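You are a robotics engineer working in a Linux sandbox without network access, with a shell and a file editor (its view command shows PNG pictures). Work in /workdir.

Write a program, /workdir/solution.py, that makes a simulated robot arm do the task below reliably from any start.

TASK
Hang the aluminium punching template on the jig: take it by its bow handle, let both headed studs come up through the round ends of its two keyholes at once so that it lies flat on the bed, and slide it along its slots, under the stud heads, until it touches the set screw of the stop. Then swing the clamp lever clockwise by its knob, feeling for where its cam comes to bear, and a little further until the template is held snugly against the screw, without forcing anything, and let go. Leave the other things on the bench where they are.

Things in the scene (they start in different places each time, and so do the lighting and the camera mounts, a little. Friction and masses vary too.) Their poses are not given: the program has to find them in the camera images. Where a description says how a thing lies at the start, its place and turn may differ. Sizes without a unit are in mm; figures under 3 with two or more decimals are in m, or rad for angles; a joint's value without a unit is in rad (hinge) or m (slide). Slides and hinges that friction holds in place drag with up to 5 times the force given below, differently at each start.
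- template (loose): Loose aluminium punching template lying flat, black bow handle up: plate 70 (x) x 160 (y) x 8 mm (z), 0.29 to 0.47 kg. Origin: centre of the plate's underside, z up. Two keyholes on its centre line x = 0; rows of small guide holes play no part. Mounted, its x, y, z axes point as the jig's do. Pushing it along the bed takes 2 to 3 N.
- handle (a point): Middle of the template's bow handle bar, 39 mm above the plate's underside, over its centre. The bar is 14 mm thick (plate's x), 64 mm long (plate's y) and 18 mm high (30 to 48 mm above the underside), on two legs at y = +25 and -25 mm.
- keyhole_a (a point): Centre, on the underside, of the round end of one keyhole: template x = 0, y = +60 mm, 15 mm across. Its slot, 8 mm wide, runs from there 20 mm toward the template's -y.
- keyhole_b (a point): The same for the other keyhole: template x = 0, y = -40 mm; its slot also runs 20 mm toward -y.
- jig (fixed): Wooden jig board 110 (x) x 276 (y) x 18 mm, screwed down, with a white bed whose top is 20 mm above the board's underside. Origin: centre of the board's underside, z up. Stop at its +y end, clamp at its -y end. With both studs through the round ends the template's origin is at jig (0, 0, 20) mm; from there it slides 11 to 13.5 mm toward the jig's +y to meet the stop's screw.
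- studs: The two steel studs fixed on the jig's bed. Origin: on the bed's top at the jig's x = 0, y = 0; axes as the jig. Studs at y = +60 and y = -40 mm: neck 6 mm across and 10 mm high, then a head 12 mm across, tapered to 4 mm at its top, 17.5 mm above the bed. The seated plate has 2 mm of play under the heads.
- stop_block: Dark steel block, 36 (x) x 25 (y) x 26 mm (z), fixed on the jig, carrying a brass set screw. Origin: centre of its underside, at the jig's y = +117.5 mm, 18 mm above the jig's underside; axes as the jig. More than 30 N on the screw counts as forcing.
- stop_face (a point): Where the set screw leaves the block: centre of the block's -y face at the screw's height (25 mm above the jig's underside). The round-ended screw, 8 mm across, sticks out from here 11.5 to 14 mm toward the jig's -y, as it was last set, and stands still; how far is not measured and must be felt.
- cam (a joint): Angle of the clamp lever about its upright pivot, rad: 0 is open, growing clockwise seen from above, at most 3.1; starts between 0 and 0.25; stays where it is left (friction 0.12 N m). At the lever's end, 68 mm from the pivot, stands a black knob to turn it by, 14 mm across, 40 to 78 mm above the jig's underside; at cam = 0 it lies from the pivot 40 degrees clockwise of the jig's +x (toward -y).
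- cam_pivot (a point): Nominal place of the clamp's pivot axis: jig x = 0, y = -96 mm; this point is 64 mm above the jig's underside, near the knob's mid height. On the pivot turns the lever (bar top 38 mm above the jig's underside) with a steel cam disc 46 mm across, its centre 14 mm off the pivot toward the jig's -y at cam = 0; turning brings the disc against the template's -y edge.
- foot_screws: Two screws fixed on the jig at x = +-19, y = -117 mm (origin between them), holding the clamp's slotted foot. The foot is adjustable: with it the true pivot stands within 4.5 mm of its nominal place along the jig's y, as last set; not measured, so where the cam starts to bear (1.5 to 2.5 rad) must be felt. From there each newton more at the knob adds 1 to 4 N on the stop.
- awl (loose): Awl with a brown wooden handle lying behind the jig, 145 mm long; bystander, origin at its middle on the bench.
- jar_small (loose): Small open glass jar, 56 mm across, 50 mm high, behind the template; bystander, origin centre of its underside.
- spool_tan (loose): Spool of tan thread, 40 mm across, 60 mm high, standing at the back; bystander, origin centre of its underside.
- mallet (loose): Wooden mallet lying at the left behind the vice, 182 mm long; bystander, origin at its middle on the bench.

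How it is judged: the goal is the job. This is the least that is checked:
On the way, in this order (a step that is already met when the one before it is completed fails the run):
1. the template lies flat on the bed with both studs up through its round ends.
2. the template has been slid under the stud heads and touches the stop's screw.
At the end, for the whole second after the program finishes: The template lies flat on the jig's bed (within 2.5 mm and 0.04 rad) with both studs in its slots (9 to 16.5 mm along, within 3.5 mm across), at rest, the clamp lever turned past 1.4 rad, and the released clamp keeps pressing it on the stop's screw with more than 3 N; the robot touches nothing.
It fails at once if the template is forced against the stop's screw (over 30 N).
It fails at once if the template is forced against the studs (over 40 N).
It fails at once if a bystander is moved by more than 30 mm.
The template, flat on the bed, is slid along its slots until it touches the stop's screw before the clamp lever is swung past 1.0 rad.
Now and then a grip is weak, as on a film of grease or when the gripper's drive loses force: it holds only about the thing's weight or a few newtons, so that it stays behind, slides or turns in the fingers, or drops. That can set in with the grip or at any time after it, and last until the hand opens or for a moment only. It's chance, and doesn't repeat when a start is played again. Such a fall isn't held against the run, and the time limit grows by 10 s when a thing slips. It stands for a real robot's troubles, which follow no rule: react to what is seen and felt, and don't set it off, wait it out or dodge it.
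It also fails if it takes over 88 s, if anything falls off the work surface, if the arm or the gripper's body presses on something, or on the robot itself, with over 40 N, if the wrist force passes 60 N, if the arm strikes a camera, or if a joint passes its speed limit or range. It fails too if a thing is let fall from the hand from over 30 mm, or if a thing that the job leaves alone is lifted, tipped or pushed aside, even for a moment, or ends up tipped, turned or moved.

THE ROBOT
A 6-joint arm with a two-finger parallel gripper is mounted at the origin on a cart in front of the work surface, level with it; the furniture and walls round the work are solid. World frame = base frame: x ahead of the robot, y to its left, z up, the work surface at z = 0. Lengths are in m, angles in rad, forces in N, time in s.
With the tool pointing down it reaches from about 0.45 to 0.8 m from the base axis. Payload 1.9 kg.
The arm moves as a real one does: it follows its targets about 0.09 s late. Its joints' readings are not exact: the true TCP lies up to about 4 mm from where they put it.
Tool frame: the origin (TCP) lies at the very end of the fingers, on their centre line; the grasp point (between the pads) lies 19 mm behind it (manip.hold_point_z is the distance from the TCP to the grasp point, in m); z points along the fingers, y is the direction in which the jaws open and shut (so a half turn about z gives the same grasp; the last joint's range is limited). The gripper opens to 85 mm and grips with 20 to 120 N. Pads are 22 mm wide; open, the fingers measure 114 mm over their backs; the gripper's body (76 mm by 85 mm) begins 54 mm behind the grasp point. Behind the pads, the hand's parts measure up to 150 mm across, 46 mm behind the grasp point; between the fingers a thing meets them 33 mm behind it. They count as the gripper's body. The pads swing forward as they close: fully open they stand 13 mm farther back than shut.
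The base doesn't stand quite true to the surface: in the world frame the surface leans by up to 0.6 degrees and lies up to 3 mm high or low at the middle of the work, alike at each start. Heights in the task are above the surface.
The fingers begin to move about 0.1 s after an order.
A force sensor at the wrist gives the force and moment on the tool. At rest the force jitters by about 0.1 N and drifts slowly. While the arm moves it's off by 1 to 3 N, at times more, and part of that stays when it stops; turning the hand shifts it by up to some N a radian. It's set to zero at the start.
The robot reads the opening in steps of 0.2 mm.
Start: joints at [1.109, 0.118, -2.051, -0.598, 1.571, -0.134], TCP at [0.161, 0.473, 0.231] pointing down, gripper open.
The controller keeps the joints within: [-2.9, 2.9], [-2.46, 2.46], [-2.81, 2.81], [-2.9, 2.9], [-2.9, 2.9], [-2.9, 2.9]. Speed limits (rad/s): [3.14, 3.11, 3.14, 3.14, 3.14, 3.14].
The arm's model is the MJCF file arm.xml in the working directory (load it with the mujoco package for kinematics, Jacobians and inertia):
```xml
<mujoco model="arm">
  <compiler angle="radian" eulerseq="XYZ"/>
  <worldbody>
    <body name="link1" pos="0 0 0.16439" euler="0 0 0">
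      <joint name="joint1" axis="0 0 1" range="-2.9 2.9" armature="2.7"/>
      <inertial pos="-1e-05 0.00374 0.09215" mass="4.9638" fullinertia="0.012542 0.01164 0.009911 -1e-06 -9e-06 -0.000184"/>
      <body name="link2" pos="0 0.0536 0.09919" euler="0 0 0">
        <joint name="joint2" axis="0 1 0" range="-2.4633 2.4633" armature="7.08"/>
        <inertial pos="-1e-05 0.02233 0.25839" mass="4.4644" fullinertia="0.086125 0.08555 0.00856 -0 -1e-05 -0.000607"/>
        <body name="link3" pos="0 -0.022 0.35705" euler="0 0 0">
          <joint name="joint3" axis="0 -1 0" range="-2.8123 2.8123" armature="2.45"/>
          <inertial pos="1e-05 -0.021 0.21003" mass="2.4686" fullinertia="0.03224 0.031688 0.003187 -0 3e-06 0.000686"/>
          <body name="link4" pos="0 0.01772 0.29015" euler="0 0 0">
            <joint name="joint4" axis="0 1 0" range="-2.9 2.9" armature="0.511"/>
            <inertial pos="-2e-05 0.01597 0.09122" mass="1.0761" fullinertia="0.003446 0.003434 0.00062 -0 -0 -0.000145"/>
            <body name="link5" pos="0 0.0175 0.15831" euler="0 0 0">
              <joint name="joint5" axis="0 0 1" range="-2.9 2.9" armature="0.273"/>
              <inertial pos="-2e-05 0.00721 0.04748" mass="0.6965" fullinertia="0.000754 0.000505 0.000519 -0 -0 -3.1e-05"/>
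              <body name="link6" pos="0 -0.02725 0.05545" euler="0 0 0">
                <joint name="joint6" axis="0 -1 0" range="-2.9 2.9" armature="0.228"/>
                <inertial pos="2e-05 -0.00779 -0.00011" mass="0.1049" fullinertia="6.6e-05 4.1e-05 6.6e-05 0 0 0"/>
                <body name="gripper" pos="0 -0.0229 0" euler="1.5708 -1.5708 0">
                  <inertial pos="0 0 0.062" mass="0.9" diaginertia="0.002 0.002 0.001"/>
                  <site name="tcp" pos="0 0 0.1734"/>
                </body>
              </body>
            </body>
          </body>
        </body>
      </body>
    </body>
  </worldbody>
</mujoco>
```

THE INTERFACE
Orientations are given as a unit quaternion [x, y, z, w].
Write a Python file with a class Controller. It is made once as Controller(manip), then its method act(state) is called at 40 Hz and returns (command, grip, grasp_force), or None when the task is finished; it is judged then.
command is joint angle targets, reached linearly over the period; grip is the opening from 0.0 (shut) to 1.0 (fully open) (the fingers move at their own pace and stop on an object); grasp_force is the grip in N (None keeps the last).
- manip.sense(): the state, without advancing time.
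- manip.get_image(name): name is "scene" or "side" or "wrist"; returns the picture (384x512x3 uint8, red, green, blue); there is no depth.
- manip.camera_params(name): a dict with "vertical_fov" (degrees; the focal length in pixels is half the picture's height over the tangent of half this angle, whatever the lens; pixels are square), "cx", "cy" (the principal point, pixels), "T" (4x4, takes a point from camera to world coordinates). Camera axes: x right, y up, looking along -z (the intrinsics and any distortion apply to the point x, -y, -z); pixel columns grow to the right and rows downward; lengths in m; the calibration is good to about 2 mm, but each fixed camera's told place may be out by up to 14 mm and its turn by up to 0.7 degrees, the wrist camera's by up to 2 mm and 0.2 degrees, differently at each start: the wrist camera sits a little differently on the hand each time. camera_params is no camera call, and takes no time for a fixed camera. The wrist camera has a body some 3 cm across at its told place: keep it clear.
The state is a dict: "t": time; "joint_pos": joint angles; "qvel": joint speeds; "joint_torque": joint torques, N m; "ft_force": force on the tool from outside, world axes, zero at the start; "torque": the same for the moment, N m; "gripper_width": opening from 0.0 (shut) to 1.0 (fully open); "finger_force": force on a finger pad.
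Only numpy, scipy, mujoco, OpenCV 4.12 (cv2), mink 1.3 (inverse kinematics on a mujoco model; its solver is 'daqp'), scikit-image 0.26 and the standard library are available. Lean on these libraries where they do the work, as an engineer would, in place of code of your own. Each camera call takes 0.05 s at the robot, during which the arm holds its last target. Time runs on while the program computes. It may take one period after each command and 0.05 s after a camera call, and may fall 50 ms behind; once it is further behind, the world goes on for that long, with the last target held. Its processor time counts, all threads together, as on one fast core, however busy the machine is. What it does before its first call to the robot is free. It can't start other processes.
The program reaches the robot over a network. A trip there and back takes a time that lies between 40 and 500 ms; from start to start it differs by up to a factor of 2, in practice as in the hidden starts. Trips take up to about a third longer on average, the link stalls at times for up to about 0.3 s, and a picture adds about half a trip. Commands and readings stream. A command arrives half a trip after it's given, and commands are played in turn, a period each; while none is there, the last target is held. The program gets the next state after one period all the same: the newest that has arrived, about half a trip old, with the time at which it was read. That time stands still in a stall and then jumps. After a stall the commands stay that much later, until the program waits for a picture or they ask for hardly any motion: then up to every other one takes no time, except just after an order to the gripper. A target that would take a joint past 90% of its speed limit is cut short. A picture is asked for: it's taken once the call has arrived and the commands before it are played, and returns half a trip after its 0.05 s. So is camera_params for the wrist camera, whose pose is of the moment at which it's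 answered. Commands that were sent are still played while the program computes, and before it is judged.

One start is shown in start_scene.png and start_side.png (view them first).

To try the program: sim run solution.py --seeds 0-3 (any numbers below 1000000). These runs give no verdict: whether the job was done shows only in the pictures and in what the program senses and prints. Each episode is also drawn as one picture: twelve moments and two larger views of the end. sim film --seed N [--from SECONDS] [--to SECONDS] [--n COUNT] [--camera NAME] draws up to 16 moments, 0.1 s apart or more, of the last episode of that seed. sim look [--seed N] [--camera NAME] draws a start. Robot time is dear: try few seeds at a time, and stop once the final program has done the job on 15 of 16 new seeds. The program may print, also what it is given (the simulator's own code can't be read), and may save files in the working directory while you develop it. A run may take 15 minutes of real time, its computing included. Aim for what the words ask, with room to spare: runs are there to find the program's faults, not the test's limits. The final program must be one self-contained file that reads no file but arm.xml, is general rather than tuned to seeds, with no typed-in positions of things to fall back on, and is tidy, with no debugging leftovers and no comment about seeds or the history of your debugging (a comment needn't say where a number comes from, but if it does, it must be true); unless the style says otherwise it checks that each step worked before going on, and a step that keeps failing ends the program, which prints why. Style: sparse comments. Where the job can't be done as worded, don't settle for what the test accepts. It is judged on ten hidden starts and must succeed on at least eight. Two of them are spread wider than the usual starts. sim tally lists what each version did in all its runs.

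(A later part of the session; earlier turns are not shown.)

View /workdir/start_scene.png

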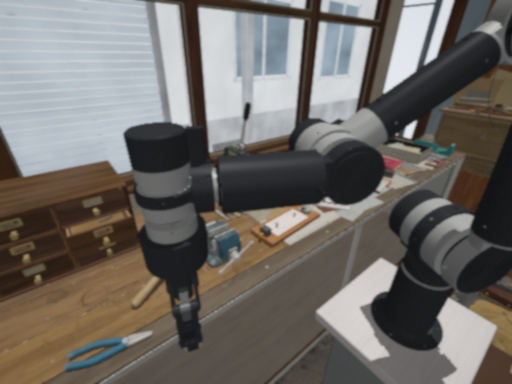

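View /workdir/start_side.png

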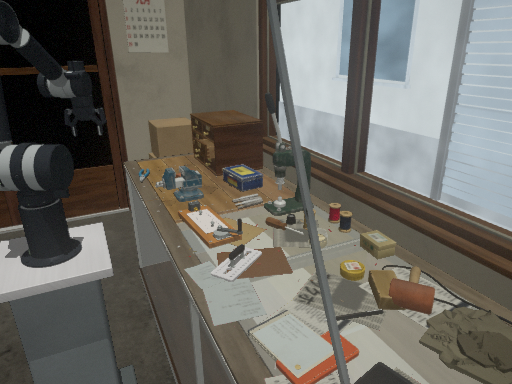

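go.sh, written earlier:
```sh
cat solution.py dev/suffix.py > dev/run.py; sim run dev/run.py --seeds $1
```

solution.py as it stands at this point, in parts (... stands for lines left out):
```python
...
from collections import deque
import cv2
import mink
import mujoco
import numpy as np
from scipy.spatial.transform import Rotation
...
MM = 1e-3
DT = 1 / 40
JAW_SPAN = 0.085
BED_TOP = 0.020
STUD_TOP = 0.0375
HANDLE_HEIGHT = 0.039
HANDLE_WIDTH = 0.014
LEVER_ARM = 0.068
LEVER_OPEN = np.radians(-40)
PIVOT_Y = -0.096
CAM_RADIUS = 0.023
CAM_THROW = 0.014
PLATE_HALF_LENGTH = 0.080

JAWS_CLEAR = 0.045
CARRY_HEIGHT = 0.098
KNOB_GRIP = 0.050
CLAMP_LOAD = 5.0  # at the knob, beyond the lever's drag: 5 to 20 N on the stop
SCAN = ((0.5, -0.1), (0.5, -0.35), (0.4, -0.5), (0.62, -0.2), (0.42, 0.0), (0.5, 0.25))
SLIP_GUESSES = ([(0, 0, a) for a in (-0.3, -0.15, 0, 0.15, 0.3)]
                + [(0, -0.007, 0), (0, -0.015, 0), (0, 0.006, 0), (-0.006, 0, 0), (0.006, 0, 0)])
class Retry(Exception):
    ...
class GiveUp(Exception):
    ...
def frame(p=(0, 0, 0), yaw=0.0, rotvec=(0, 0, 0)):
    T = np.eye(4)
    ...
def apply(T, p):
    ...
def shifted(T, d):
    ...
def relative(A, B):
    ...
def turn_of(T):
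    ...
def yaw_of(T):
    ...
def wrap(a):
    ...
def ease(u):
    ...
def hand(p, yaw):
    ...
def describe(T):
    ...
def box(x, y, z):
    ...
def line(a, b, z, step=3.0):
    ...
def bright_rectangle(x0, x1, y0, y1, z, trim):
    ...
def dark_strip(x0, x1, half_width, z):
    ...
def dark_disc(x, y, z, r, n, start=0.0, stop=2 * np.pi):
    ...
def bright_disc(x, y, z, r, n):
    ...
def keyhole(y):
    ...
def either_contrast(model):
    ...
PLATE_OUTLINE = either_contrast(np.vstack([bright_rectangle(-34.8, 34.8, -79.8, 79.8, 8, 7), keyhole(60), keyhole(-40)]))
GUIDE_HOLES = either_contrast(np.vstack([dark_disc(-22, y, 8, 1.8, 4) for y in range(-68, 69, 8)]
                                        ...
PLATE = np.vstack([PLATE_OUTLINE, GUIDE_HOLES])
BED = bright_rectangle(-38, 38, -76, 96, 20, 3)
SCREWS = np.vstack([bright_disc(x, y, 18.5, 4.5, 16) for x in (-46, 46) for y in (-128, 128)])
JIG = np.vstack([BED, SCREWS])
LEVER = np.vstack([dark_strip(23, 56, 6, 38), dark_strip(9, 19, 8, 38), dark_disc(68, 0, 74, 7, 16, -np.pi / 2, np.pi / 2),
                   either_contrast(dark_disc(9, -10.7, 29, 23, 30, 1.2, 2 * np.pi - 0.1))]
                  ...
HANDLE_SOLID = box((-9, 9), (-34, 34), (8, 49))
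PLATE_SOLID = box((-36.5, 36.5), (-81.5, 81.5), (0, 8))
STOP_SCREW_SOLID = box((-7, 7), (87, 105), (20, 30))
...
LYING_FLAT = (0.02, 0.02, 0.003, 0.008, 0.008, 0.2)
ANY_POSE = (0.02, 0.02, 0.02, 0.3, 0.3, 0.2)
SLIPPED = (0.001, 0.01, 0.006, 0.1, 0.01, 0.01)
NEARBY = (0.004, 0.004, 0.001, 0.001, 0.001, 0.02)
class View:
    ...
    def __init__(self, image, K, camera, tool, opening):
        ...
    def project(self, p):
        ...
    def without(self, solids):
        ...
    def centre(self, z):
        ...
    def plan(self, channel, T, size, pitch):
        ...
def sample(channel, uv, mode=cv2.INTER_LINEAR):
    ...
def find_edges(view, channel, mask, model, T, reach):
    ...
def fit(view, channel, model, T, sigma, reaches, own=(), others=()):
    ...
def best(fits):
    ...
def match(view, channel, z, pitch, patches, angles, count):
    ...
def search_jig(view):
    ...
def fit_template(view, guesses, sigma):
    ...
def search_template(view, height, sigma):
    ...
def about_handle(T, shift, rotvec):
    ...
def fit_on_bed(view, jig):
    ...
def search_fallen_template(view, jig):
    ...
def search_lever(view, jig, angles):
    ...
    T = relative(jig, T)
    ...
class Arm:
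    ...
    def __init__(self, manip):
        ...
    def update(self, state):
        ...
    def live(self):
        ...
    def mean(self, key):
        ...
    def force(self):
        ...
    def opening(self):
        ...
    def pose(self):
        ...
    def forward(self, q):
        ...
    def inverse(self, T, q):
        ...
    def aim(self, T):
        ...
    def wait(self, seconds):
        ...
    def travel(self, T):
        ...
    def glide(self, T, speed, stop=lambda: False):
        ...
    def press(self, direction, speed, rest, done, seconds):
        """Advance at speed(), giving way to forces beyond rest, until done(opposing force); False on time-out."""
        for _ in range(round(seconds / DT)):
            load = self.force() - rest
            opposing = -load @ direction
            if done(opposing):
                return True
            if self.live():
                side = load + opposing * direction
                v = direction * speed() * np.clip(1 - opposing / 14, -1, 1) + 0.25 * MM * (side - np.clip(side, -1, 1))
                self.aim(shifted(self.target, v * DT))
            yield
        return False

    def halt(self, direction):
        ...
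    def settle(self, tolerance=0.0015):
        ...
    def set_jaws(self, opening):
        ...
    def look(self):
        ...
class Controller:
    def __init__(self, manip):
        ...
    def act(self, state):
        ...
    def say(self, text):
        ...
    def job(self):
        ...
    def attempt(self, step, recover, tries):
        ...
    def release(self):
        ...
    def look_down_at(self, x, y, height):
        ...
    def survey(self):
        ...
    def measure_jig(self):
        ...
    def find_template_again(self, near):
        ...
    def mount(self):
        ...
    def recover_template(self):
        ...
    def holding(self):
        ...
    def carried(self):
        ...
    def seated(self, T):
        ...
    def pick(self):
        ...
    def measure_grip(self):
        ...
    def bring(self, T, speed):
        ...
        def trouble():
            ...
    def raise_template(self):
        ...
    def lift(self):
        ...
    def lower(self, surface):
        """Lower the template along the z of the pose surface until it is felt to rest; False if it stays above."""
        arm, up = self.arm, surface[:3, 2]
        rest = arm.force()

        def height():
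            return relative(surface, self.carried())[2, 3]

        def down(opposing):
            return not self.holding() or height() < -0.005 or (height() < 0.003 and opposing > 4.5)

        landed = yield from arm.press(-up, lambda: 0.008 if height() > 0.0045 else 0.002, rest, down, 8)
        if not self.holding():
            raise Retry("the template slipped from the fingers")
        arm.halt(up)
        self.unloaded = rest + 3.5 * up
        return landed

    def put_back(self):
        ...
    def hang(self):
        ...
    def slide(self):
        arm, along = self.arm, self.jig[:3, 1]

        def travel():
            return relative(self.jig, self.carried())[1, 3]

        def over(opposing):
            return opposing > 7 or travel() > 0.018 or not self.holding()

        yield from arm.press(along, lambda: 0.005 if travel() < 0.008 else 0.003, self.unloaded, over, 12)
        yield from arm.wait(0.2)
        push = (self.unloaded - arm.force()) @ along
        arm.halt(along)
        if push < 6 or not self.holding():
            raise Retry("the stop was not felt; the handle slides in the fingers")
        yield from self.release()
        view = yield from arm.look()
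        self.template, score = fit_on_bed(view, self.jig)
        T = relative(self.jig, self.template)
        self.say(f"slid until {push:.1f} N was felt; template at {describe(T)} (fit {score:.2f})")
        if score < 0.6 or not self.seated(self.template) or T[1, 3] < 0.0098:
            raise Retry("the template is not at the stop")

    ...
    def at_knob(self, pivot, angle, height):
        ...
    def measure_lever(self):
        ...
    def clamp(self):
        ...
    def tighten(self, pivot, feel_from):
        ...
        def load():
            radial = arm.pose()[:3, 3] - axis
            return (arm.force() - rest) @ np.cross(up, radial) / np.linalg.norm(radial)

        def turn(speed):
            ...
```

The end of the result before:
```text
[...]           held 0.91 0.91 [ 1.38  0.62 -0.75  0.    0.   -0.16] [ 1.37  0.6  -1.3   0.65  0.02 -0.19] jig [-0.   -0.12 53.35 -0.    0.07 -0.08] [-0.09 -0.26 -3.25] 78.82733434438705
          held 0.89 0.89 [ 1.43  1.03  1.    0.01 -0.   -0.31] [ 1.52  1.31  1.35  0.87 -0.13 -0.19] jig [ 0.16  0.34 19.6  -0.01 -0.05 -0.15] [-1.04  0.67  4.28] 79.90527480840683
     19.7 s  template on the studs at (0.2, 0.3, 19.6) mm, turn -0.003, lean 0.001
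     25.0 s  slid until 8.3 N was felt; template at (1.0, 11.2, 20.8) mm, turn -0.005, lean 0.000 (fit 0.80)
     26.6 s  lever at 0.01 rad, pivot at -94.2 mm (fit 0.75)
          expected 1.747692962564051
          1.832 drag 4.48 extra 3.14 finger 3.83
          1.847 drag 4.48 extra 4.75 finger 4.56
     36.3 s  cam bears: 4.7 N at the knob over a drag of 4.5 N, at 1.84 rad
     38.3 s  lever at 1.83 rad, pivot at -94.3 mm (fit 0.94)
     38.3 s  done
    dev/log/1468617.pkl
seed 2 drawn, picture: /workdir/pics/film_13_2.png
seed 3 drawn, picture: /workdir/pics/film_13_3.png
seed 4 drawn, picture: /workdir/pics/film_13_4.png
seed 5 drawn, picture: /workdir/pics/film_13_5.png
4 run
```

```bash
cd /workdir; dev/py "
D=load(1468617);trace(D,17.8,23.8,6);ctrace(D,32.5,37.2,5)
D=load(1468717);trace(D,19.8,24.5,6)
D=load(1469116);ctrace(D,36,43,8)"
```

```text
17.82 [ 1.24  0.2  40.75] [ 1.28  0.37 41.13] F [-0.05 -0.26 -3.49] M [0.   0.   0.02] w 12.7 79
17.97 [ 1.24  0.2  40.46] [ 1.28  0.37 40.84] F [ 0.14 -0.17 -3.7 ] M [-0.01 -0.02 -0.  ] w 12.7 79
18.12 [ 1.24  0.2  40.16] [ 1.26  0.37 40.53] F [ 0.27 -0.46 -3.44] M [-0.03 -0.04  0.01] w 12.7 79
18.27 [ 1.24  0.2  39.87] [ 1.04  0.42 40.11] F [-0.04 -0.41 -3.33] M [-0.02 -0.01  0.02] w 12.7 79
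18.42 [ 1.24  0.2  39.58] [ 1.05  0.42 39.82] F [ 0.04 -0.26 -3.08] M [-0.01 -0.    0.01] w 12.7 79
18.57 [ 1.24  0.2  39.29] [ 1.04  0.4  39.52] F [ 0.17 -0.18 -3.12] M [-0.   -0.    0.01] w 12.7 79
18.72 [ 1.24  0.2  39.02] [ 1.17  0.39 39.41] F [-0.52 -0.17 -1.09] M [-0.01  0.04  0.  ] w 12.7 79
18.87 [ 1.24  0.2  38.79] [ 1.3   0.26 39.32] F [-0.5   0.42  1.04] M [ 0.11 -0.02  0.03] w 12.7 79
19.02 [ 1.24  0.2  39.31] [ 1.41  0.14 39.26] F [-1.11  0.61  3.53] M [0.13 0.05 0.03] w 12.7 80
19.17 [ 1.24  0.2  39.31] [ 1.4   0.14 39.25] F [-1.26  0.5   3.69] M [0.12 0.05 0.02] w 12.7 80
19.32 [ 1.24  0.2  39.31] [ 1.4   0.14 39.24] F [-1.24  0.53  3.72] M [0.13 0.06 0.03] w 12.7 80
19.47 [ 1.24  0.2  39.31] [ 1.4   0.13 39.25] F [-1.23  0.66  3.72] M [0.12 0.06 0.04] w 12.7 80
19.89 [ 1.24  0.83 39.45] [ 1.34  0.14 39.19] F [-0.59  0.39  6.11] M [ 0.09 -0.12  0.04] w 12.7 80
20.04 [ 1.24  1.58 39.65] [ 1.32  0.14 39.18] F [-0.56  0.35  6.18] M [ 0.09 -0.11  0.04] w 12.7 80
20.19 [ 1.24  2.33 39.9 ] [ 1.31  0.14 39.17] F [-0.19  0.33  7.88] M [ 0.07 -0.23  0.03] w 12.7 80
20.34 [ 1.25  3.08 40.15] [ 1.19  0.15 39.17] F [ 2.05 -0.31  5.64] M [-0.03 -0.65  0.02] w 12.7 80
20.49 [ 1.27  3.83 40.32] [ 1.    0.18 39.2 ] F [ 1.86 -0.06  4.76] M [ 0.02 -0.59  0.06] w 12.7 80
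20.64 [ 1.28  4.54 40.44] [ 0.66  1.42 39.32] F [ 0.37 -2.    1.92] M [-0.27 -0.23 -0.02] w 12.7 80
20.79 [ 1.27  5.21 40.46] [ 0.45  3.47 39.44] F [ 0.1  -0.98 -0.85] M [-0.12 -0.1   0.  ] w 12.7 79
20.94 [ 1.27  5.94 40.45] [ 0.38  4.93 39.52] F [ 0.32 -0.55 -2.61] M [-0.06 -0.02  0.02] w 12.7 79
21.09 [ 1.27  6.68 40.4 ] [ 0.41  5.91 39.66] F [ 0.44 -0.56 -3.15] M [-0.03 -0.03  0.04] w 12.7 79
21.24 [ 1.27  7.42 40.33] [ 0.42  6.66 39.74] F [ 0.85 -0.47 -2.78] M [-0.03 -0.04  0.04] w 12.7 79
21.39 [ 1.27  8.16 40.27] [ 0.57  7.36 39.85] F [ 0.78 -0.11 -2.9 ] M [-0.02 -0.03  0.01] w 12.7 79
21.54 [ 1.27  8.81 40.21] [ 0.91  8.04 40.05] F [ 0.47 -0.25 -3.24] M [-0.02 -0.04  0.01] w 12.7 79
21.69 [ 1.27  9.26 40.14] [ 0.98  8.75 40.11] F [ 0.48 -0.28 -3.11] M [-0.01 -0.03  0.03] w 12.7 79
21.84 [ 1.27  9.71 40.07] [ 1.03  9.18 40.14] F [ 0.4  -0.15 -3.27] M [-0.01 -0.03  0.01] w 12.7 79
21.99 [ 1.27 10.16 39.99] [ 1.07  9.62 40.18] F [ 0.3  -0.26 -3.21] M [-0.01 -0.03  0.02] w 12.7 79
22.14 [ 1.27 10.61 39.91] [ 1.19 10.06 40.31] F [ 0.18  0.04 -3.35] M [ 0.01 -0.03  0.01] w 12.7 79
22.29 [ 1.27 11.06 39.83] [ 1.42 10.49 40.54] F [ 0.22  0.24 -3.38] M [ 0.01 -0.02 -0.  ] w 12.7 79
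22.44 [ 1.27 11.51 39.76] [ 1.52 10.95 40.65] F [ 0.35 -0.25 -2.96] M [-0.01 -0.02  0.02] w 12.7 79
22.59 [ 1.27 11.95 39.69] [ 1.64 11.23 40.59] F [-0.19 -2.13 -2.84] M [-0.37  0.03  0.01] w 12.7 79
22.74 [ 1.27 12.32 39.64] [ 1.64 11.39 40.19] F [ 0.29 -4.02 -2.55] M [-0.78 -0.05  0.01] w 12.7 79
22.89 [ 1.27 12.63 39.6 ] [ 1.58 11.52 39.97] F [ 0.19 -6.43 -1.99] M [-1.26 -0.01  0.02] w 12.7 79
23.04 [ 1.27 12.83 39.58] [ 1.6  11.6  39.94] F [-0.08 -7.8  -1.8 ] M [-1.5   0.06  0.03] w 12.7 79
23.19 [ 1.27 12.83 39.58] [ 1.61 11.65 39.94] F [-0.34 -8.62 -1.6 ] M [-1.68  0.09  0.06] w 12.7 79
23.34 [ 1.27 11.65 39.58] [ 1.62 11.64 39.94] F [-0.38 -8.64 -1.58] M [-1.67  0.1   0.06] w 12.7 79
23.49 [ 1.27 11.65 39.58] [ 1.75 12.07 40.05] F [0.15 0.27 0.46] M [ 0.02 -0.01  0.01] w 22.1 0
23.64 [ 1.27 11.65 39.58] [ 1.75 12.08 40.04] F [ 0.15 -0.46  0.05] M [-0.03 -0.    0.01] w 44.1 0
23.79 [ 1.27 11.65 40.12] [ 1.76 12.07 40.06] F [-0.   -0.55  0.03] M [-0.03 -0.01  0.02] w 45.0 0
32.56 cmd 1.560 meas 1.534 r 68.9 Ft 3.69 Fr -3.38 Fz -0.08 Mz 0.04 w 19.0 1.7
32.68 cmd 1.572 meas 1.546 r 69.1 Ft 3.56 Fr -3.40 Fz -0.01 Mz 0.03 w 19.0 1.7
32.81 cmd 1.585 meas 1.558 r 69.0 Ft 4.21 Fr -1.17 Fz 0.40 Mz -0.00 w 19.0 1.9
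32.93 cmd 1.597 meas 1.571 r 68.9 Ft 4.48 Fr 1.40 Fz 1.11 Mz -0.01 w 19.0 2.0
33.06 cmd 1.610 meas 1.585 r 68.8 Ft 4.69 Fr 3.29 Fz 2.22 Mz -0.02 w 19.0 2.2
33.18 cmd 1.622 meas 1.597 r 68.8 Ft 4.90 Fr 2.90 Fz 2.18 Mz -0.02 w 19.0 2.2
33.31 cmd 1.635 meas 1.610 r 68.8 Ft 4.72 Fr 2.63 Fz 2.02 Mz -0.03 w 19.0 2.1
33.43 cmd 1.647 meas 1.622 r 68.8 Ft 4.35 Fr 3.19 Fz 2.31 Mz -0.03 w 19.0 2.1
33.56 cmd 1.660 meas 1.635 r 68.7 Ft 4.42 Fr 3.04 Fz 2.12 Mz -0.02 w 19.0 2.1
33.68 cmd 1.672 meas 1.648 r 68.7 Ft 4.78 Fr 2.93 Fz 1.96 Mz -0.01 w 19.0 2.1
33.81 cmd 1.685 meas 1.660 r 68.7 Ft 4.93 Fr 2.65 Fz 2.18 Mz -0.02 w 19.0 2.1
33.93 cmd 1.697 meas 1.673 r 68.7 Ft 4.80 Fr 2.37 Fz 2.16 Mz -0.02 w 19.0 2.1
34.06 cmd 1.710 meas 1.686 r 68.7 Ft 4.18 Fr 2.08 Fz 2.63 Mz -0.03 w 19.0 2.1
34.18 cmd 1.722 meas 1.698 r 68.6 Ft 4.60 Fr 2.49 Fz 2.60 Mz -0.02 w 19.0 2.1
34.31 cmd 1.735 meas 1.711 r 68.6 Ft 4.20 Fr 2.33 Fz 2.24 Mz -0.01 w 19.0 2.1
34.43 cmd 1.747 meas 1.724 r 68.6 Ft 4.14 Fr 2.51 Fz 1.74 Mz -0.02 w 19.0 2.1
34.56 cmd 1.760 meas 1.736 r 68.6 Ft 4.54 Fr 2.22 Fz 2.19 Mz -0.01 w 19.0 2.1
34.68 cmd 1.772 meas 1.749 r 68.5 Ft 4.18 Fr 2.58 Fz 2.34 Mz -0.01 w 19.0 2.1
34.81 cmd 1.785 meas 1.762 r 68.5 Ft 4.55 Fr 2.28 Fz 2.30 Mz -0.02 w 19.0 2.1
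34.93 cmd 1.797 meas 1.775 r 68.5 Ft 4.67 Fr 2.07 Fz 2.04 Mz -0.02 w 19.0 2.1
35.06 cmd 1.810 meas 1.786 r 68.5 Ft 4.69 Fr 2.53 Fz 1.90 Mz -0.02 w 19.0 2.5
35.18 cmd 1.822 meas 1.798 r 68.4 Ft 5.82 Fr 1.88 Fz 1.01 Mz -0.01 w 19.0 2.8
35.31 cmd 1.832 meas 1.809 r 68.4 Ft 6.90 Fr 1.34 Fz 0.69 Mz -0.01 w 19.0 3.3
35.43 cmd 1.832 meas 1.819 r 68.4 Ft 7.66 Fr 0.73 Fz -0.04 Mz -0.01 w 19.0 3.8
35.56 cmd 1.832 meas 1.822 r 68.4 Ft 7.70 Fr 1.02 Fz 0.23 Mz -0.02 w 19.0 3.8
35.68 cmd 1.832 meas 1.823 r 68.4 Ft 7.63 Fr 0.82 Fz -0.02 Mz -0.01 w 19.0 3.8
35.81 cmd 1.845 meas 1.823 r 68.4 Ft 7.67 Fr 0.76 Fz 0.15 Mz -0.01 w 19.0 3.8
35.93 cmd 1.847 meas 1.827 r 68.4 Ft 8.68 Fr 0.48 Fz -0.26 Mz -0.01 w 19.0 4.3
36.06 cmd 1.847 meas 1.835 r 68.4 Ft 9.27 Fr -0.03 Fz -1.31 Mz -0.00 w 19.0 4.6
36.18 cmd 1.847 meas 1.835 r 68.3 Ft 9.24 Fr -0.21 Fz -1.32 Mz -0.01 w 19.0 4.6
36.31 cmd 1.847 meas 1.835 r 68.3 Ft 9.27 Fr -0.36 Fz -1.35 Mz -0.01 w 19.0 4.6
36.43 cmd 1.847 meas 1.835 r 68.3 Ft 9.25 Fr -0.19 Fz -1.25 Mz -0.01 w 19.0 4.6
36.56 cmd 1.847 meas 1.855 r 68.3 Ft 0.52 Fr -0.55 Fz -0.11 Mz 0.02 w 35.9 0.0
36.68 cmd 1.847 meas 1.858 r 68.2 Ft 0.42 Fr -0.52 Fz -0.30 Mz 0.02 w 45.0 0.0
36.81 cmd 1.847 meas 1.858 r 68.1 Ft 0.49 Fr -0.57 Fz -0.20 Mz 0.01 w 45.0 0.0
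36.93 cmd 1.847 meas 1.857 r 68.1 Ft 0.49 Fr -0.49 Fz -0.51 Mz 0.02 w 45.0 0.0
37.06 cmd 1.846 meas 1.867 r 68.5 Ft -0.11 Fr -0.83 Fz -1.02 Mz 0.00 w 45.0 0.0
37.18 cmd 1.846 meas 1.891 r 69.7 Ft 0.24 Fr -0.13 Fz -0.66 Mz 0.01 w 45.0 0.0
20.01 [ 1.13  0.61 39.93] [ 1.6   0.28 39.77] F [-1.95  0.2   6.58] M [-0.02  0.3  -0.01] w 12.7 80
20.15 [ 1.07  1.35 40.15] [ 1.61  0.28 39.78] F [-2.04  0.14  6.59] M [-0.04  0.3  -0.  ] w 12.7 80
20.31 [ 1.04  2.08 40.37] [ 1.61  0.26 39.78] F [-0.26 -0.01  5.37] M [-0.06  0.01  0.07] w 12.7 79
20.45 [ 1.04  2.79 40.53] [ 1.58  0.36 39.78] F [ 0.78 -1.46  4.58] M [-0.31 -0.19  0.02] w 12.7 79
20.61 [ 1.04  3.45 40.63] [ 1.07  1.56 39.84] F [ 0.68 -0.81  0.78] M [-0.17 -0.24 -0.02] w 12.7 79
20.75 [ 1.04  4.15 40.63] [ 0.7   2.66 39.95] F [ 0.21 -0.25 -2.19] M [-0.09 -0.08 -0.02] w 12.7 78
20.91 [ 1.04  4.88 40.58] [ 0.58  3.61 40.1 ] F [ 0.04  0.01 -3.44] M [ 0.02 -0.    0.01] w 12.7 78
21.06 [ 1.04  5.62 40.5 ] [ 0.64  4.34 40.3 ] F [-0.21  0.18 -3.55] M [ 0.  0. -0.] w 12.7 78
21.21 [ 1.04  6.37 40.43] [ 0.59  5.07 40.29] F [-0.04  0.03 -3.42] M [-0.   -0.    0.01] w 12.7 78
21.35 [ 1.04  7.11 40.35] [ 0.52  5.75 40.29] F [ 0.04  0.13 -3.52] M [ 0.   -0.   -0.01] w 12.7 78
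21.50 [ 1.03  7.85 40.27] [ 0.48  6.49 40.3 ] F [ 0.06  0.37 -3.58] M [ 0.01 -0.    0.01] w 12.7 78
21.66 [ 1.03  8.6  40.19] [ 0.43  7.4  40.3 ] F [ 0.23  0.67 -3.27] M [ 0.02 -0.01  0.01] w 12.7 78
21.81 [ 1.03  9.35 40.12] [ 0.39  8.18 40.32] F [ 0.2   0.29 -3.09] M [ 0.01 -0.01  0.01] w 12.7 78
21.96 [ 1.03  9.8  40.05] [ 0.32  8.93 40.31] F [ 0.2   0.29 -3.28] M [ 0.   -0.01  0.  ] w 12.7 78
22.11 [ 1.03 10.25 39.98] [ 0.83  9.53 40.54] F [ 0.42  0.38 -3.49] M [ 0.02 -0.01  0.01] w 12.7 78
22.25 [ 1.03 10.7  39.9 ] [ 0.89  9.94 40.3 ] F [ 0.48  0.65 -3.54] M [ 0.02 -0.02  0.  ] w 12.7 78
22.41 [ 1.03 11.15 39.86] [ 0.92 10.37 39.98] F [ 0.25  0.37 -1.83] M [-0.1  -0.03 -0.  ] w 12.7 78
22.55 [ 1.03 11.59 39.86] [ 1.08 10.78 39.96] F [ 0.13 -0.26 -0.91] M [-0.15 -0.06 -0.01] w 12.7 78
22.71 [ 1.03 12.02 39.86] [ 1.13 11.24 39.95] F [ 0.45 -0.53 -0.67] M [-0.17 -0.11 -0.02] w 12.7 78
22.86 [ 1.03 12.45 39.86] [ 1.14 11.7  39.96] F [ 0.28 -0.66 -0.6 ] M [-0.19 -0.11 -0.02] w 12.7 79
23.01 [ 1.03 12.87 39.86] [ 1.12 12.13 39.94] F [ 0.47 -0.51 -0.31] M [-0.18 -0.13 -0.01] w 12.7 79
23.16 [ 1.03 13.29 39.86] [ 1.12 12.58 39.94] F [ 0.19 -0.64 -0.09] M [-0.19 -0.13 -0.03] w 12.7 79
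23.30 [ 1.03 13.68 39.86] [ 1.12 12.86 39.94] F [-0.17 -3.15  0.23] M [-0.62 -0.07 -0.01] w 12.7 79
23.46 [ 1.03 13.98 39.86] [ 1.13 13.01 39.95] F [-0.62 -6.56  0.29] M [-1.19  0.05  0.04] w 12.7 79
23.61 [ 1.03 14.06 39.86] [ 1.15 13.1  39.96] F [-0.9  -8.5   0.29] M [-1.55  0.11  0.07] w 12.7 79
23.76 [ 1.03 13.14 39.86] [ 1.16 13.14 39.96] F [-1.28 -9.53  0.57] M [-1.72  0.17  0.09] w 12.7 79
23.91 [ 1.03 13.14 39.86] [ 1.16 13.14 39.97] F [-1.25 -9.5   0.61] M [-1.72  0.18  0.08] w 12.7 79
24.06 [ 1.03 13.14 39.86] [ 1.18 13.56 39.97] F [ 0.28 -0.16  0.35] M [-0.03 -0.01  0.01] w 24.8 0
24.21 [ 1.03 13.14 39.86] [ 1.19 13.57 39.97] F [ 0.18 -0.18  0.37] M [-0.02 -0.01 -0.  ] w 44.7 0
24.36 [ 1.03 13.14 40.4 ] [ 1.17 13.56 39.97] F [0.17 0.02 0.13] M [-0.01  0.   -0.  ] w 45.0 0
36.04 cmd 1.786 meas 1.763 r 68.7 Ft 4.98 Fr -3.41 Fz -3.75 Mz 0.02 w 19.0 2.5
36.24 cmd 1.806 meas 1.780 r 68.8 Ft 4.74 Fr -3.50 Fz -3.35 Mz 0.02 w 19.0 2.4
36.44 cmd 1.826 meas 1.798 r 69.0 Ft 4.88 Fr -3.77 Fz -2.89 Mz 0.03 w 19.0 2.4
36.64 cmd 1.846 meas 1.815 r 69.3 Ft 4.94 Fr -3.14 Fz -2.28 Mz 0.02 w 19.0 2.4
36.84 cmd 1.866 meas 1.832 r 69.5 Ft 4.90 Fr -3.09 Fz -2.20 Mz 0.02 w 19.0 2.4
37.04 cmd 1.886 meas 1.849 r 69.8 Ft 5.17 Fr -4.08 Fz -1.71 Mz 0.02 w 19.0 2.4
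37.24 cmd 1.906 meas 1.866 r 70.0 Ft 4.78 Fr -3.90 Fz -1.46 Mz 0.02 w 19.0 2.4
37.44 cmd 1.926 meas 1.882 r 70.3 Ft 5.52 Fr -3.83 Fz -1.17 Mz 0.02 w 19.0 2.4
37.64 cmd 1.946 meas 1.899 r 70.6 Ft 5.38 Fr -4.22 Fz -1.13 Mz 0.02 w 19.0 2.4
37.85 cmd 1.966 meas 1.919 r 70.6 Ft 5.38 Fr -2.97 Fz -1.00 Mz 0.02 w 19.0 2.4
38.04 cmd 1.986 meas 1.937 r 70.6 Ft 5.00 Fr -3.15 Fz -0.84 Mz 0.02 w 19.0 2.4
38.24 cmd 2.006 meas 1.956 r 70.5 Ft 5.41 Fr -3.10 Fz -1.16 Mz 0.00 w 19.0 2.4
38.44 cmd 2.026 meas 1.975 r 70.5 Ft 5.08 Fr -3.11 Fz -1.32 Mz 0.02 w 19.0 2.4
38.64 cmd 2.046 meas 1.994 r 70.5 Ft 5.44 Fr -3.47 Fz -0.92 Mz 0.02 w 19.0 2.4
38.84 cmd 2.066 meas 2.014 r 70.4 Ft 5.28 Fr -3.35 Fz -1.36 Mz 0.02 w 19.0 2.4
39.04 cmd 2.086 meas 2.033 r 70.4 Ft 5.24 Fr -3.45 Fz -1.09 Mz 0.02 w 19.0 2.4
39.24 cmd 2.106 meas 2.052 r 70.3 Ft 5.19 Fr -3.85 Fz -1.41 Mz 0.02 w 19.0 2.4
39.45 cmd 2.126 meas 2.072 r 70.3 Ft 5.28 Fr -3.75 Fz -1.71 Mz 0.02 w 19.0 2.4
39.64 cmd 2.146 meas 2.091 r 70.3 Ft 4.74 Fr -3.75 Fz -1.11 Mz 0.02 w 19.0 2.4
39.84 cmd 2.166 meas 2.110 r 70.2 Ft 5.07 Fr -3.47 Fz -1.73 Mz 0.03 w 19.0 2.4
40.04 cmd 2.186 meas 2.129 r 70.2 Ft 5.23 Fr -3.69 Fz -1.59 Mz 0.02 w 19.0 2.4
40.24 cmd 2.206 meas 2.148 r 70.1 Ft 5.26 Fr -4.09 Fz -2.17 Mz 0.02 w 19.0 2.6
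40.44 cmd 2.226 meas 2.166 r 70.1 Ft 6.59 Fr -4.52 Fz -2.74 Mz 0.02 w 19.0 2.9
40.64 cmd 2.246 meas 2.183 r 70.0 Ft 7.21 Fr -4.77 Fz -3.28 Mz 0.03 w 19.0 3.4
40.85 cmd 2.246 meas 2.200 r 70.0 Ft 8.62 Fr -5.76 Fz -4.11 Mz 0.04 w 19.0 4.3
41.04 cmd 2.246 meas 2.203 r 70.0 Ft 9.20 Fr -5.86 Fz -4.77 Mz 0.02 w 19.0 4.3
41.24 cmd 2.256 meas 2.203 r 70.0 Ft 9.11 Fr -5.86 Fz -4.71 Mz 0.04 w 19.0 4.3
41.45 cmd 2.256 meas 2.211 r 69.9 Ft 9.65 Fr -6.46 Fz -5.23 Mz 0.03 w 19.0 4.5
41.65 cmd 2.266 meas 2.212 r 69.9 Ft 9.43 Fr -6.53 Fz -5.18 Mz 0.03 w 19.0 4.5
41.84 cmd 2.266 meas 2.215 r 69.9 Ft 10.34 Fr -6.60 Fz -5.24 Mz 0.03 w 19.0 4.7
42.04 cmd 2.266 meas 2.220 r 69.9 Ft 10.43 Fr -6.50 Fz -5.28 Mz 0.05 w 19.0 4.8
42.24 cmd 2.266 meas 2.220 r 69.9 Ft 10.54 Fr -6.41 Fz -5.36 Mz 0.03 w 19.0 4.8
42.44 cmd 2.266 meas 2.242 r 70.1 Ft -0.01 Fr -0.09 Fz -0.29 Mz -0.00 w 38.5 0.0
42.65 cmd 2.266 meas 2.258 r 68.6 Ft -0.11 Fr -0.05 Fz 0.03 Mz -0.01 w 45.0 0.0
42.84 cmd 2.265 meas 2.264 r 68.0 Ft 0.17 Fr -0.15 Fz -0.73 Mz -0.00 w 45.0 0.0
```

```bash
cd /workdir; python - <<'E'
s=open('solution.py').read()
s=s.replace("0.25 * MM * (side - np.clip(side, -1, 1))","0.15 * MM * (side - np.clip(side, -1.5, 1.5))")
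s=s.replace("""        self.unloaded = rest + 3.5 * up
""","""        self.unloaded = rest + TEMPLATE_WEIGHT * up
""")
s=s.replace("PLATE_HALF_LENGTH = 0.080\n","PLATE_HALF_LENGTH = 0.080\nTEMPLATE_WEIGHT = 3.7\n")
s=s.replace("""        yield from arm.press(along, lambda: 0.005 if travel() < 0.008 else 0.003, self.unloaded, over, 12)
""","""        lightly_down = self.unloaded + 2 * self.jig[:3, 2]
        yield from arm.press(along, lambda: 0.005 if travel() < 0.008 else 0.003, lightly_down, over, 12)
""").replace("return opposing > 7 or","return opposing > 8 or").replace("if push < 6 or","if push < 7 or")
s=s.replace("""            radial = arm.pose()[:3, 3] - axis
            return (arm.force() - rest) @ np.cross(up, radial) / np.linalg.norm(radial)
""","""            \"\"\"Force on the knob: the mean of the wrist's reading and the pad's, which shows half of a one-sided push.\"\"\"
            radial = arm.pose()[:3, 3] - axis
            wrist = (arm.force() - rest) @ np.cross(up, radial) / np.linalg.norm(radial)
            return wrist / 2 + arm.mean("finger_force")
""")
open('solution.py','w').write(s)
E
sh dev/go.sh 6-13 | grep -v drawn
```

```text
seed 6: ran (45.53 s, 1.11 s of it while the program computed)
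  peaks (forces smoothed over 0.04 s; joint_speed as a share of its limit): {'wrist_N': 10.53, 'joint_speed': 0.57}
  printed:
      6.5 s  jig at (475.4, -29.1, 3.3) mm, turn -0.046, lean 0.003 (fit 1.00)
      8.4 s  template at (432.7, -442.7, 1.6) mm, turn -1.217, lean 0.001 (fit 0.93)
          held 1.00 1.00 [ 1.58  0.36 -0.19  0.   -0.    0.04] [ 1.55  0.43 -0.56  0.55 -0.11  0.  ] jig [ -22.62 -416.36   93.78   -0.01    0.19  -67.05] [ 0.3  -0.34 -4.13] 78.15896719694138
          held 0.94 0.95 [ 1.49  0.47  0.25  0.   -0.   -0.04] [ 1.5   0.52  0.15  0.26  0.01 -0.01] jig [ 0.08  0.02 55.14 -0.01 -0.03 -0.08] [-0.42  0.09 -4.09] 78.17006796598434
          held 0.95 0.97 [ 1.59  0.55  1.    0.   -0.   -0.13] [ 1.64  0.45  1.64 -0.83 -0.32 -0.15] jig [ 0.42  0.11 19.2  -0.02 -0.1  -0.05] [-2.3   0.32  6.43] 79.6880230307579
     22.1 s  template on the studs at (0.4, 0.1, 19.2) mm, turn -0.001, lean 0.002
     28.6 s  slid until 9.3 N was felt; template at (0.4, 13.9, 20.4) mm, turn -0.007, lean 0.000 (fit 0.74)
     30.3 s  lever at 0.17 rad, pivot at -99.3 mm (fit 0.87)
          expected 2.3828961270752465
          2.517 drag 4.53 extra 2.57 finger 3.44
          2.537 drag 4.53 extra 3.66 finger 3.92
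          2.550 drag 4.53 extra 4.42 finger 4.25
          2.560 drag 4.53 extra 4.57 finger 4.38
     42.2 s  cam bears: 4.6 N at the knob over a drag of 4.5 N, at 2.54 rad
     44.1 s  lever at 2.50 rad, pivot at -99.6 mm (fit 0.89)
     44.1 s  done
    dev/log/1476793.pkl
seed 7: ran (41.66 s, 0.89 s of it while the program computed)
  peaks (forces smoothed over 0.04 s; joint_speed as a share of its limit): {'wrist_N': 15.73, 'joint_speed': 0.59}
  printed:
      4.3 s  jig at (459.4, 12.2, 2.2) mm, turn -0.104, lean 0.003 (fit 1.00)
      6.1 s  template at (508.5, -235.1, 1.4) mm, turn -0.807, lean 0.002 (fit 0.96)
          held 0.96 0.97 [ 0.56  1.3  -0.46 -0.   -0.    0.19] [ 0.52  1.24 -0.2  -0.48 -0.16  0.14] jig [  75.96 -240.38   94.81   -0.16    0.1   -40.07] [-0.29 -0.02 -3.57] 78.6389172077179
          held 0.97 0.97 [ 0.45  1.37 -0.09 -0.   -0.    0.16] [ 0.45  1.39 -0.22  0.19 -0.08  0.16] jig [ 0.05  0.34 55.09 -0.01 -0.03  0.01] [ 0.22 -0.17 -3.29] 78.64840507507324
          held 0.89 0.89 [ 0.51  1.5   0.6  -0.   -0.01 -0.19] [ 0.67  1.45  1.67 -1.07 -0.36  0.  ] jig [ 0.37  0.06 18.98 -0.02 -0.09 -0.37] [-2.03  0.19  5.97] 80.00037521123886
     19.0 s  template on the studs at (0.4, 0.1, 19.0) mm, turn -0.007, lean 0.002
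     25.1 s  slid until 8.5 N was felt; template at (-0.1, 12.3, 19.8) mm, turn -0.005, lean 0.000 (fit 0.84)
     26.6 s  lever at 0.20 rad, pivot at -96.9 mm (fit 0.82)
          expected 2.0286825691874126
          2.258 drag 6.54 extra 3.37 finger 4.60
          2.273 drag 6.54 extra 4.45 finger 5.16
          2.283 drag 6.54 extra 4.90 finger 5.48
     38.3 s  cam bears: 4.9 N at the knob over a drag of 6.5 N, at 2.22 rad
     40.3 s  lever at 2.18 rad, pivot at -97.5 mm (fit 0.95)
     40.3 s  done
    dev/log/1476430.pkl
seed 8: ran (43.15 s, 0.8 s of it while the program computed)
  peaks (forces smoothed over 0.04 s; joint_speed as a share of its limit): {'wrist_N': 12.83, 'joint_speed': 0.67}
  printed:
      4.9 s  jig at (444.9, -53.6, 1.9) mm, turn 0.118, lean 0.003 (fit 1.00)
      6.9 s  template at (565.8, -292.3, 2.7) mm, turn -1.250, lean 0.006 (fit 0.99)
          held 0.99 0.99 [ 0.18  0.56 -0.54 -0.   -0.   -0.05] [ 0.18  0.57 -0.73  0.12 -0.03 -0.06] jig [  92.74 -251.61   95.5     0.12   -0.13  -78.45] [-0.19  0.84 -3.5 ] 78.88689815998077
          held 0.95 0.95 [ 0.17  0.74 -0.49  0.   -0.   -0.02] [ 0.18  0.78 -0.73  0.36 -0.   -0.  ] jig [ 0.46  0.19 54.93  0.04 -0.07  0.03] [ 0.65  0.31 -3.84] 78.75410914421082
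          held 0.92 0.90 [ 0.5   0.67 -1.15 -0.   -0.   -0.03] [ 0.29  0.77 -0.24  0.06  0.06 -0.01] jig [ 0.86 -0.42 18.02 -0.06 -0.12 -0.03] [-1.62  0.74  7.05] 80.2291738986969
     20.0 s  template on the studs at (0.9, -0.4, 18.0) mm, turn -0.001, lean 0.002
     26.3 s  slid until 9.3 N was felt; template at (-0.2, 12.2, 19.1) mm, turn -0.002, lean 0.000 (fit 0.76)
     28.0 s  lever at 0.03 rad, pivot at -97.5 mm (fit 0.88)
          expected 2.0732630943693984
          2.262 drag 4.26 extra 3.78 finger 4.26
          2.272 drag 4.26 extra 4.20 finger 4.49
          2.282 drag 4.26 extra 4.90 finger 4.86
     39.6 s  cam bears: 4.9 N at the knob over a drag of 4.3 N, at 2.26 rad
     41.7 s  lever at 2.23 rad, pivot at -98.0 mm (fit 0.91)
     41.7 s  done
    dev/log/1476418.pkl
seed 9: ran (49.24 s, 1.7 s of it while the program computed)
  peaks (forces smoothed over 0.04 s; joint_speed as a share of its limit): {'wrist_N': 11.89, 'joint_speed': 0.64}
  printed:
     10.6 s  jig at (462.4, 4.1, 1.9) mm, turn 0.115, lean 0.002 (fit 1.00)
     12.7 s  template at (567.1, -396.9, 1.7) mm, turn -0.635, lean 0.002 (fit 0.99)
          held 1.00 1.00 [ 1.69  0.07 -2.65 -0.01  0.    0.08] [ 1.66  0.07 -3.28  0.36  0.17  0.04] jig [  59.44 -411.55   93.26   -0.02    0.03  -42.92] [-0.39 -0.11 -3.39] 82.72642225027084
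          held 0.92 0.95 [ 1.6   0.01 -2.44 -0.    0.   -0.06] [ 1.63  0.2  -2.73  0.71  0.02 -0.  ] jig [ 0.13 -0.01 55.07  0.04 -0.05 -0.15] [ 0.24  0.02 -3.36] 82.94160425662994
          held 0.93 0.94 [ 1.79  0.05 -2.01 -0.    0.   -0.2 ] [ 1.8  -0.01 -1.54 -0.56 -0.16 -0.19] jig [ 0.38  0.   19.65 -0.03 -0.06 -0.12] [-0.97 -0.99  4.97] 84.16455030441284
     25.9 s  template on the studs at (0.4, 0.0, 19.6) mm, turn -0.002, lean 0.001
     32.6 s  slid until 8.7 N was felt; template at (1.0, 12.7, 20.9) mm, turn 0.001, lean 0.000 (fit 0.87)
     34.4 s  lever at 0.01 rad, pivot at -95.6 mm (fit 0.85)
          expected 1.957143937906308
          2.107 drag 5.07 extra 3.67 finger 4.15
          2.119 drag 5.07 extra 4.16 finger 4.41
          2.129 drag 5.07 extra 5.26 finger 4.89
     45.7 s  cam bears: 5.3 N at the knob over a drag of 5.1 N, at 2.08 rad
     47.8 s  lever at 2.05 rad, pivot at -95.6 mm (fit 0.84)
     47.8 s  done
    dev/log/1477236.pkl
seed 10: ran (42.2 s, 1.09 s of it while the program computed)
  peaks (forces smoothed over 0.04 s; joint_speed as a share of its limit): {'wrist_N': 14.12, 'joint_speed': 0.57}
  printed:
      6.5 s  jig at (503.8, -55.1, 1.1) mm, turn -0.137, lean 0.002 (fit 1.00)
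      8.3 s  template at (410.6, -313.3, -0.6) mm, turn -0.947, lean 0.003 (fit 0.97)
          held 0.91 0.91 [-0.48  0.04 -0.52 -0.    0.   -0.17] [-0.47  0.04 -0.73  0.12 -0.   -0.15] jig [ -57.52 -267.98   96.17    0.11    0.13  -46.61] [-0.16  0.19 -3.53] 78.69699418544769
          held 0.85 0.85 [-0.43 -0.04 -0.34  0.   -0.    0.05] [-0.47  0.01 -0.72  0.6  -0.    0.02] jig [-0.04  0.33 54.08  0.    0.07  0.28] [-0.39  0.21 -3.54] 78.69939386844635
          held 0.83 0.88 [-0.02 -0.12  0.59  0.   -0.    0.21] [-0.25  0.47 -0.15  1.47 -0.05 -0.1 ] jig [ 0.83 -0.16 20.01 -0.01 -0.09  0.15] [-1.13 -0.12  5.68] 80.0150004029274
     21.1 s  template on the studs at (0.8, -0.2, 20.0) mm, turn 0.003, lean 0.002
     27.1 s  slid until 8.6 N was felt; template at (-0.3, 11.6, 19.6) mm, turn -0.003, lean 0.000 (fit 0.77)
     28.5 s  lever at 0.10 rad, pivot at -92.5 mm (fit 0.86)
          expected 1.644552775795952
          1.807 drag 6.39 extra 4.28 finger 5.43
          1.817 drag 6.39 extra 5.10 finger 5.83
     38.7 s  cam bears: 5.1 N at the knob over a drag of 6.4 N, at 1.78 rad
     40.8 s  lever at 1.72 rad, pivot at -92.9 mm (fit 0.91)
     40.8 s  done
    dev/log/1480185.pkl
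seed 11: ran (41.35 s, 0.83 s of it while the program computed)
  peaks (forces smoothed over 0.04 s; joint_speed as a share of its limit): {'wrist_N': 10.2, 'joint_speed': 0.59}
  printed:
      4.5 s  jig at (502.0, -0.9, 1.3) mm, turn -0.185, lean 0.004 (fit 1.00)
      6.3 s  template at (476.6, -234.2, 0.4) mm, turn -1.380, lean 0.005 (fit 0.97)
          held 1.00 1.00 [ 1.38  1.07 -0.66 -0.   -0.    0.07] [ 1.35  1.05 -0.73 -0.09 -0.24  0.02] jig [  19.52 -234.62   96.11    0.04   -0.09  -68.43] [-0.44  0.17 -3.31] 78.80882263183594
          held 0.92 0.92 [ 1.61  1.15 -0.72 -0.   -0.   -0.01] [ 1.61  1.15 -0.76  0.02  0.02 -0.  ] jig [ 0.19  0.38 54.08  0.01  0.04 -0.05] [ 0.26 -0.33 -3.49] 78.73812586069107
          held 0.91 0.92 [ 1.92  0.93 -1.21 -0.   -0.01  0.05] [ 1.93  0.9  -1.19 -0.16 -0.24  0.03] jig [ 0.77 -0.21 18.33  0.01 -0.1   0.05] [-0.86 -0.05  6.88] 80.29140561819077
     19.3 s  template on the studs at (0.8, -0.2, 18.3) mm, turn 0.001, lean 0.002
     25.6 s  slid until 8.7 N was felt; template at (0.1, 12.2, 19.0) mm, turn -0.000, lean 0.000 (fit 0.88)
     27.2 s  lever at 0.24 rad, pivot at -96.6 mm (fit 0.84)
          expected 2.0017232675133023
          2.133 drag 3.25 extra 4.12 finger 3.78
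          2.143 drag 3.25 extra 4.50 finger 4.01
          2.153 drag 3.25 extra 5.15 finger 4.36
     37.9 s  cam bears: 5.2 N at the knob over a drag of 3.3 N, at 2.14 rad
     39.9 s  lever at 2.09 rad, pivot at -96.9 mm (fit 0.88)
     39.9 s  done
    dev/log/1480294.pkl
seed 12: ran (60.34 s, 1.85 s of it while the program computed)
  peaks (forces smoothed over 0.04 s; joint_speed as a share of its limit): {'wrist_N': 18.0, 'joint_speed': 0.64}
  printed:
      4.6 s  jig at (428.3, -83.9, 2.5) mm, turn -0.125, lean 0.002 (fit 1.00)
      6.5 s  template at (525.7, -296.2, 3.2) mm, turn -0.971, lean 0.004 (fit 1.00)
          held 1.00 1.00 [ 0.78  0.74 -0.61 -0.   -0.   -0.08] [ 0.77  0.74 -0.75  0.05 -0.03 -0.09] jig [ 124.17 -198.92   94.55    0.     -0.13  -48.53] [-0.59  0.53 -3.97] 78.7150776386261
     10.9 s  the template slipped from the fingers
     14.1 s  template sought again: (94.8, -161.5, 0.7) mm, turn -0.711, lean 0.007 from the jig (fit 1.00)
     16.1 s  template at (503.2, -254.6, 1.9) mm, turn -0.837, lean 0.008 (fit 1.00)
     19.1 s  the template slipped from the fingers
     22.1 s  template sought again: (95.4, -162.2, 0.5) mm, turn -0.713, lean 0.016 from the jig (fit 1.00)
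     24.2 s  template at (503.9, -255.2, 2.1) mm, turn -0.837, lean 0.016 (fit 1.00)
          held 0.97 0.97 [ 0.5   0.02 -0.46 -0.   -0.   -0.12] [ 0.51 -0.02 -0.42 -0.26 -0.12 -0.12] jig [  96.63 -160.54   95.04   -0.1    -0.77  -40.86] [-0.84  0.3  -3.61] 78.06381404399872
          held 0.91 0.92 [ 0.53 -0.01 -0.44  0.   -0.   -0.01] [ 0.54  0.17 -1.25  1.32 -0.05  0.02] jig [ 0.29 -0.19 54.68  0.01 -0.03  0.09] [-0.55 -0.01 -3.51] 77.97630965709686
          held 0.82 0.81 [ 1.23 -0.17 -0.64  0.   -0.01  0.11] [ 1.2  -0.35 -0.06 -1.26 -0.31  0.09] jig [ 0.96 -0.27 18.28 -0.04 -0.08  0.12] [-2.08  0.66  6.08] 79.41841453313828
     36.9 s  template on the studs at (1.0, -0.3, 18.3) mm, turn 0.002, lean 0.002
     42.8 s  slid until 9.5 N was felt; template at (0.2, 11.0, 18.8) mm, turn -0.002, lean 0.000 (fit 0.74)
     44.5 s  lever at 0.22 rad, pivot at -100.1 mm (fit 0.78)
          expected 2.1909059519278307
          2.408 drag 8.02 extra 3.66 finger 5.70
          2.420 drag 8.02 extra 3.97 finger 5.98
          2.430 drag 8.02 extra 4.46 finger 6.25
          2.440 drag 8.02 extra 4.98 finger 6.56
     56.8 s  cam bears: 5.0 N at the knob over a drag of 8.0 N, at 2.38 rad
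     58.9 s  lever at 2.33 rad, pivot at -99.9 mm (fit 0.86)
     58.9 s  done
    dev/log/1484081.pkl
seed 13: ran (42.43 s, 0.87 s of it while the program computed)
  peaks (forces smoothed over 0.04 s; joint_speed as a share of its limit): {'wrist_N': 14.77, 'joint_speed': 0.61}
  printed:
      4.7 s  jig at (459.6, -5.8, 2.2) mm, turn -0.092, lean 0.003 (fit 1.00)
      6.5 s  template at (469.6, -291.1, 1.9) mm, turn -1.107, lean 0.006 (fit 0.98)
          held 0.98 0.98 [ 2.01  0.45 -0.92 -0.   -0.   -0.09] [ 1.98  0.41 -0.87 -0.24 -0.01 -0.14] jig [  37.64 -284.47   95.18    0.16   -0.07  -58.28] [ 0.61  0.49 -4.29] 77.92813181877136
          held 0.97 0.96 [ 1.95  0.45 -0.71 -0.   -0.   -0.04] [ 1.96  0.43 -0.7  -0.03 -0.04 -0.04] jig [ 0.15 -0.08 55.11 -0.01 -0.05  0.04] [ 0.35  0.13 -3.96] 77.92658597230911
          held 0.92 0.91 [ 2.17  0.75 -0.15 -0.   -0.   -0.06] [ 2.18  1.01  0.04  1.04 -0.03  0.16] jig [ 0.55  0.25 19.44 -0.02 -0.1  -0.04] [-1.48  0.43  6.25] 79.40865397453308
     19.6 s  template on the studs at (0.6, 0.2, 19.4) mm, turn -0.001, lean 0.002
     25.8 s  slid until 8.7 N was felt; template at (-0.0, 10.9, 19.4) mm, turn -0.003, lean 0.000 (fit 0.77)
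     27.5 s  lever at 0.23 rad, pivot at -97.3 mm (fit 0.84)
          expected 1.9504714781386814
          2.147 drag 5.44 extra 3.55 finger 4.58
          2.160 drag 5.44 extra 4.46 finger 5.01
          2.170 drag 5.44 extra 5.44 finger 5.47
     38.8 s  cam bears: 5.4 N at the knob over a drag of 5.4 N, at 2.11 rad
     41.0 s  lever at 2.09 rad, pivot at -97.4 mm (fit 0.97)
     41.0 s  done
    dev/log/1481183.pkl
8 run
```

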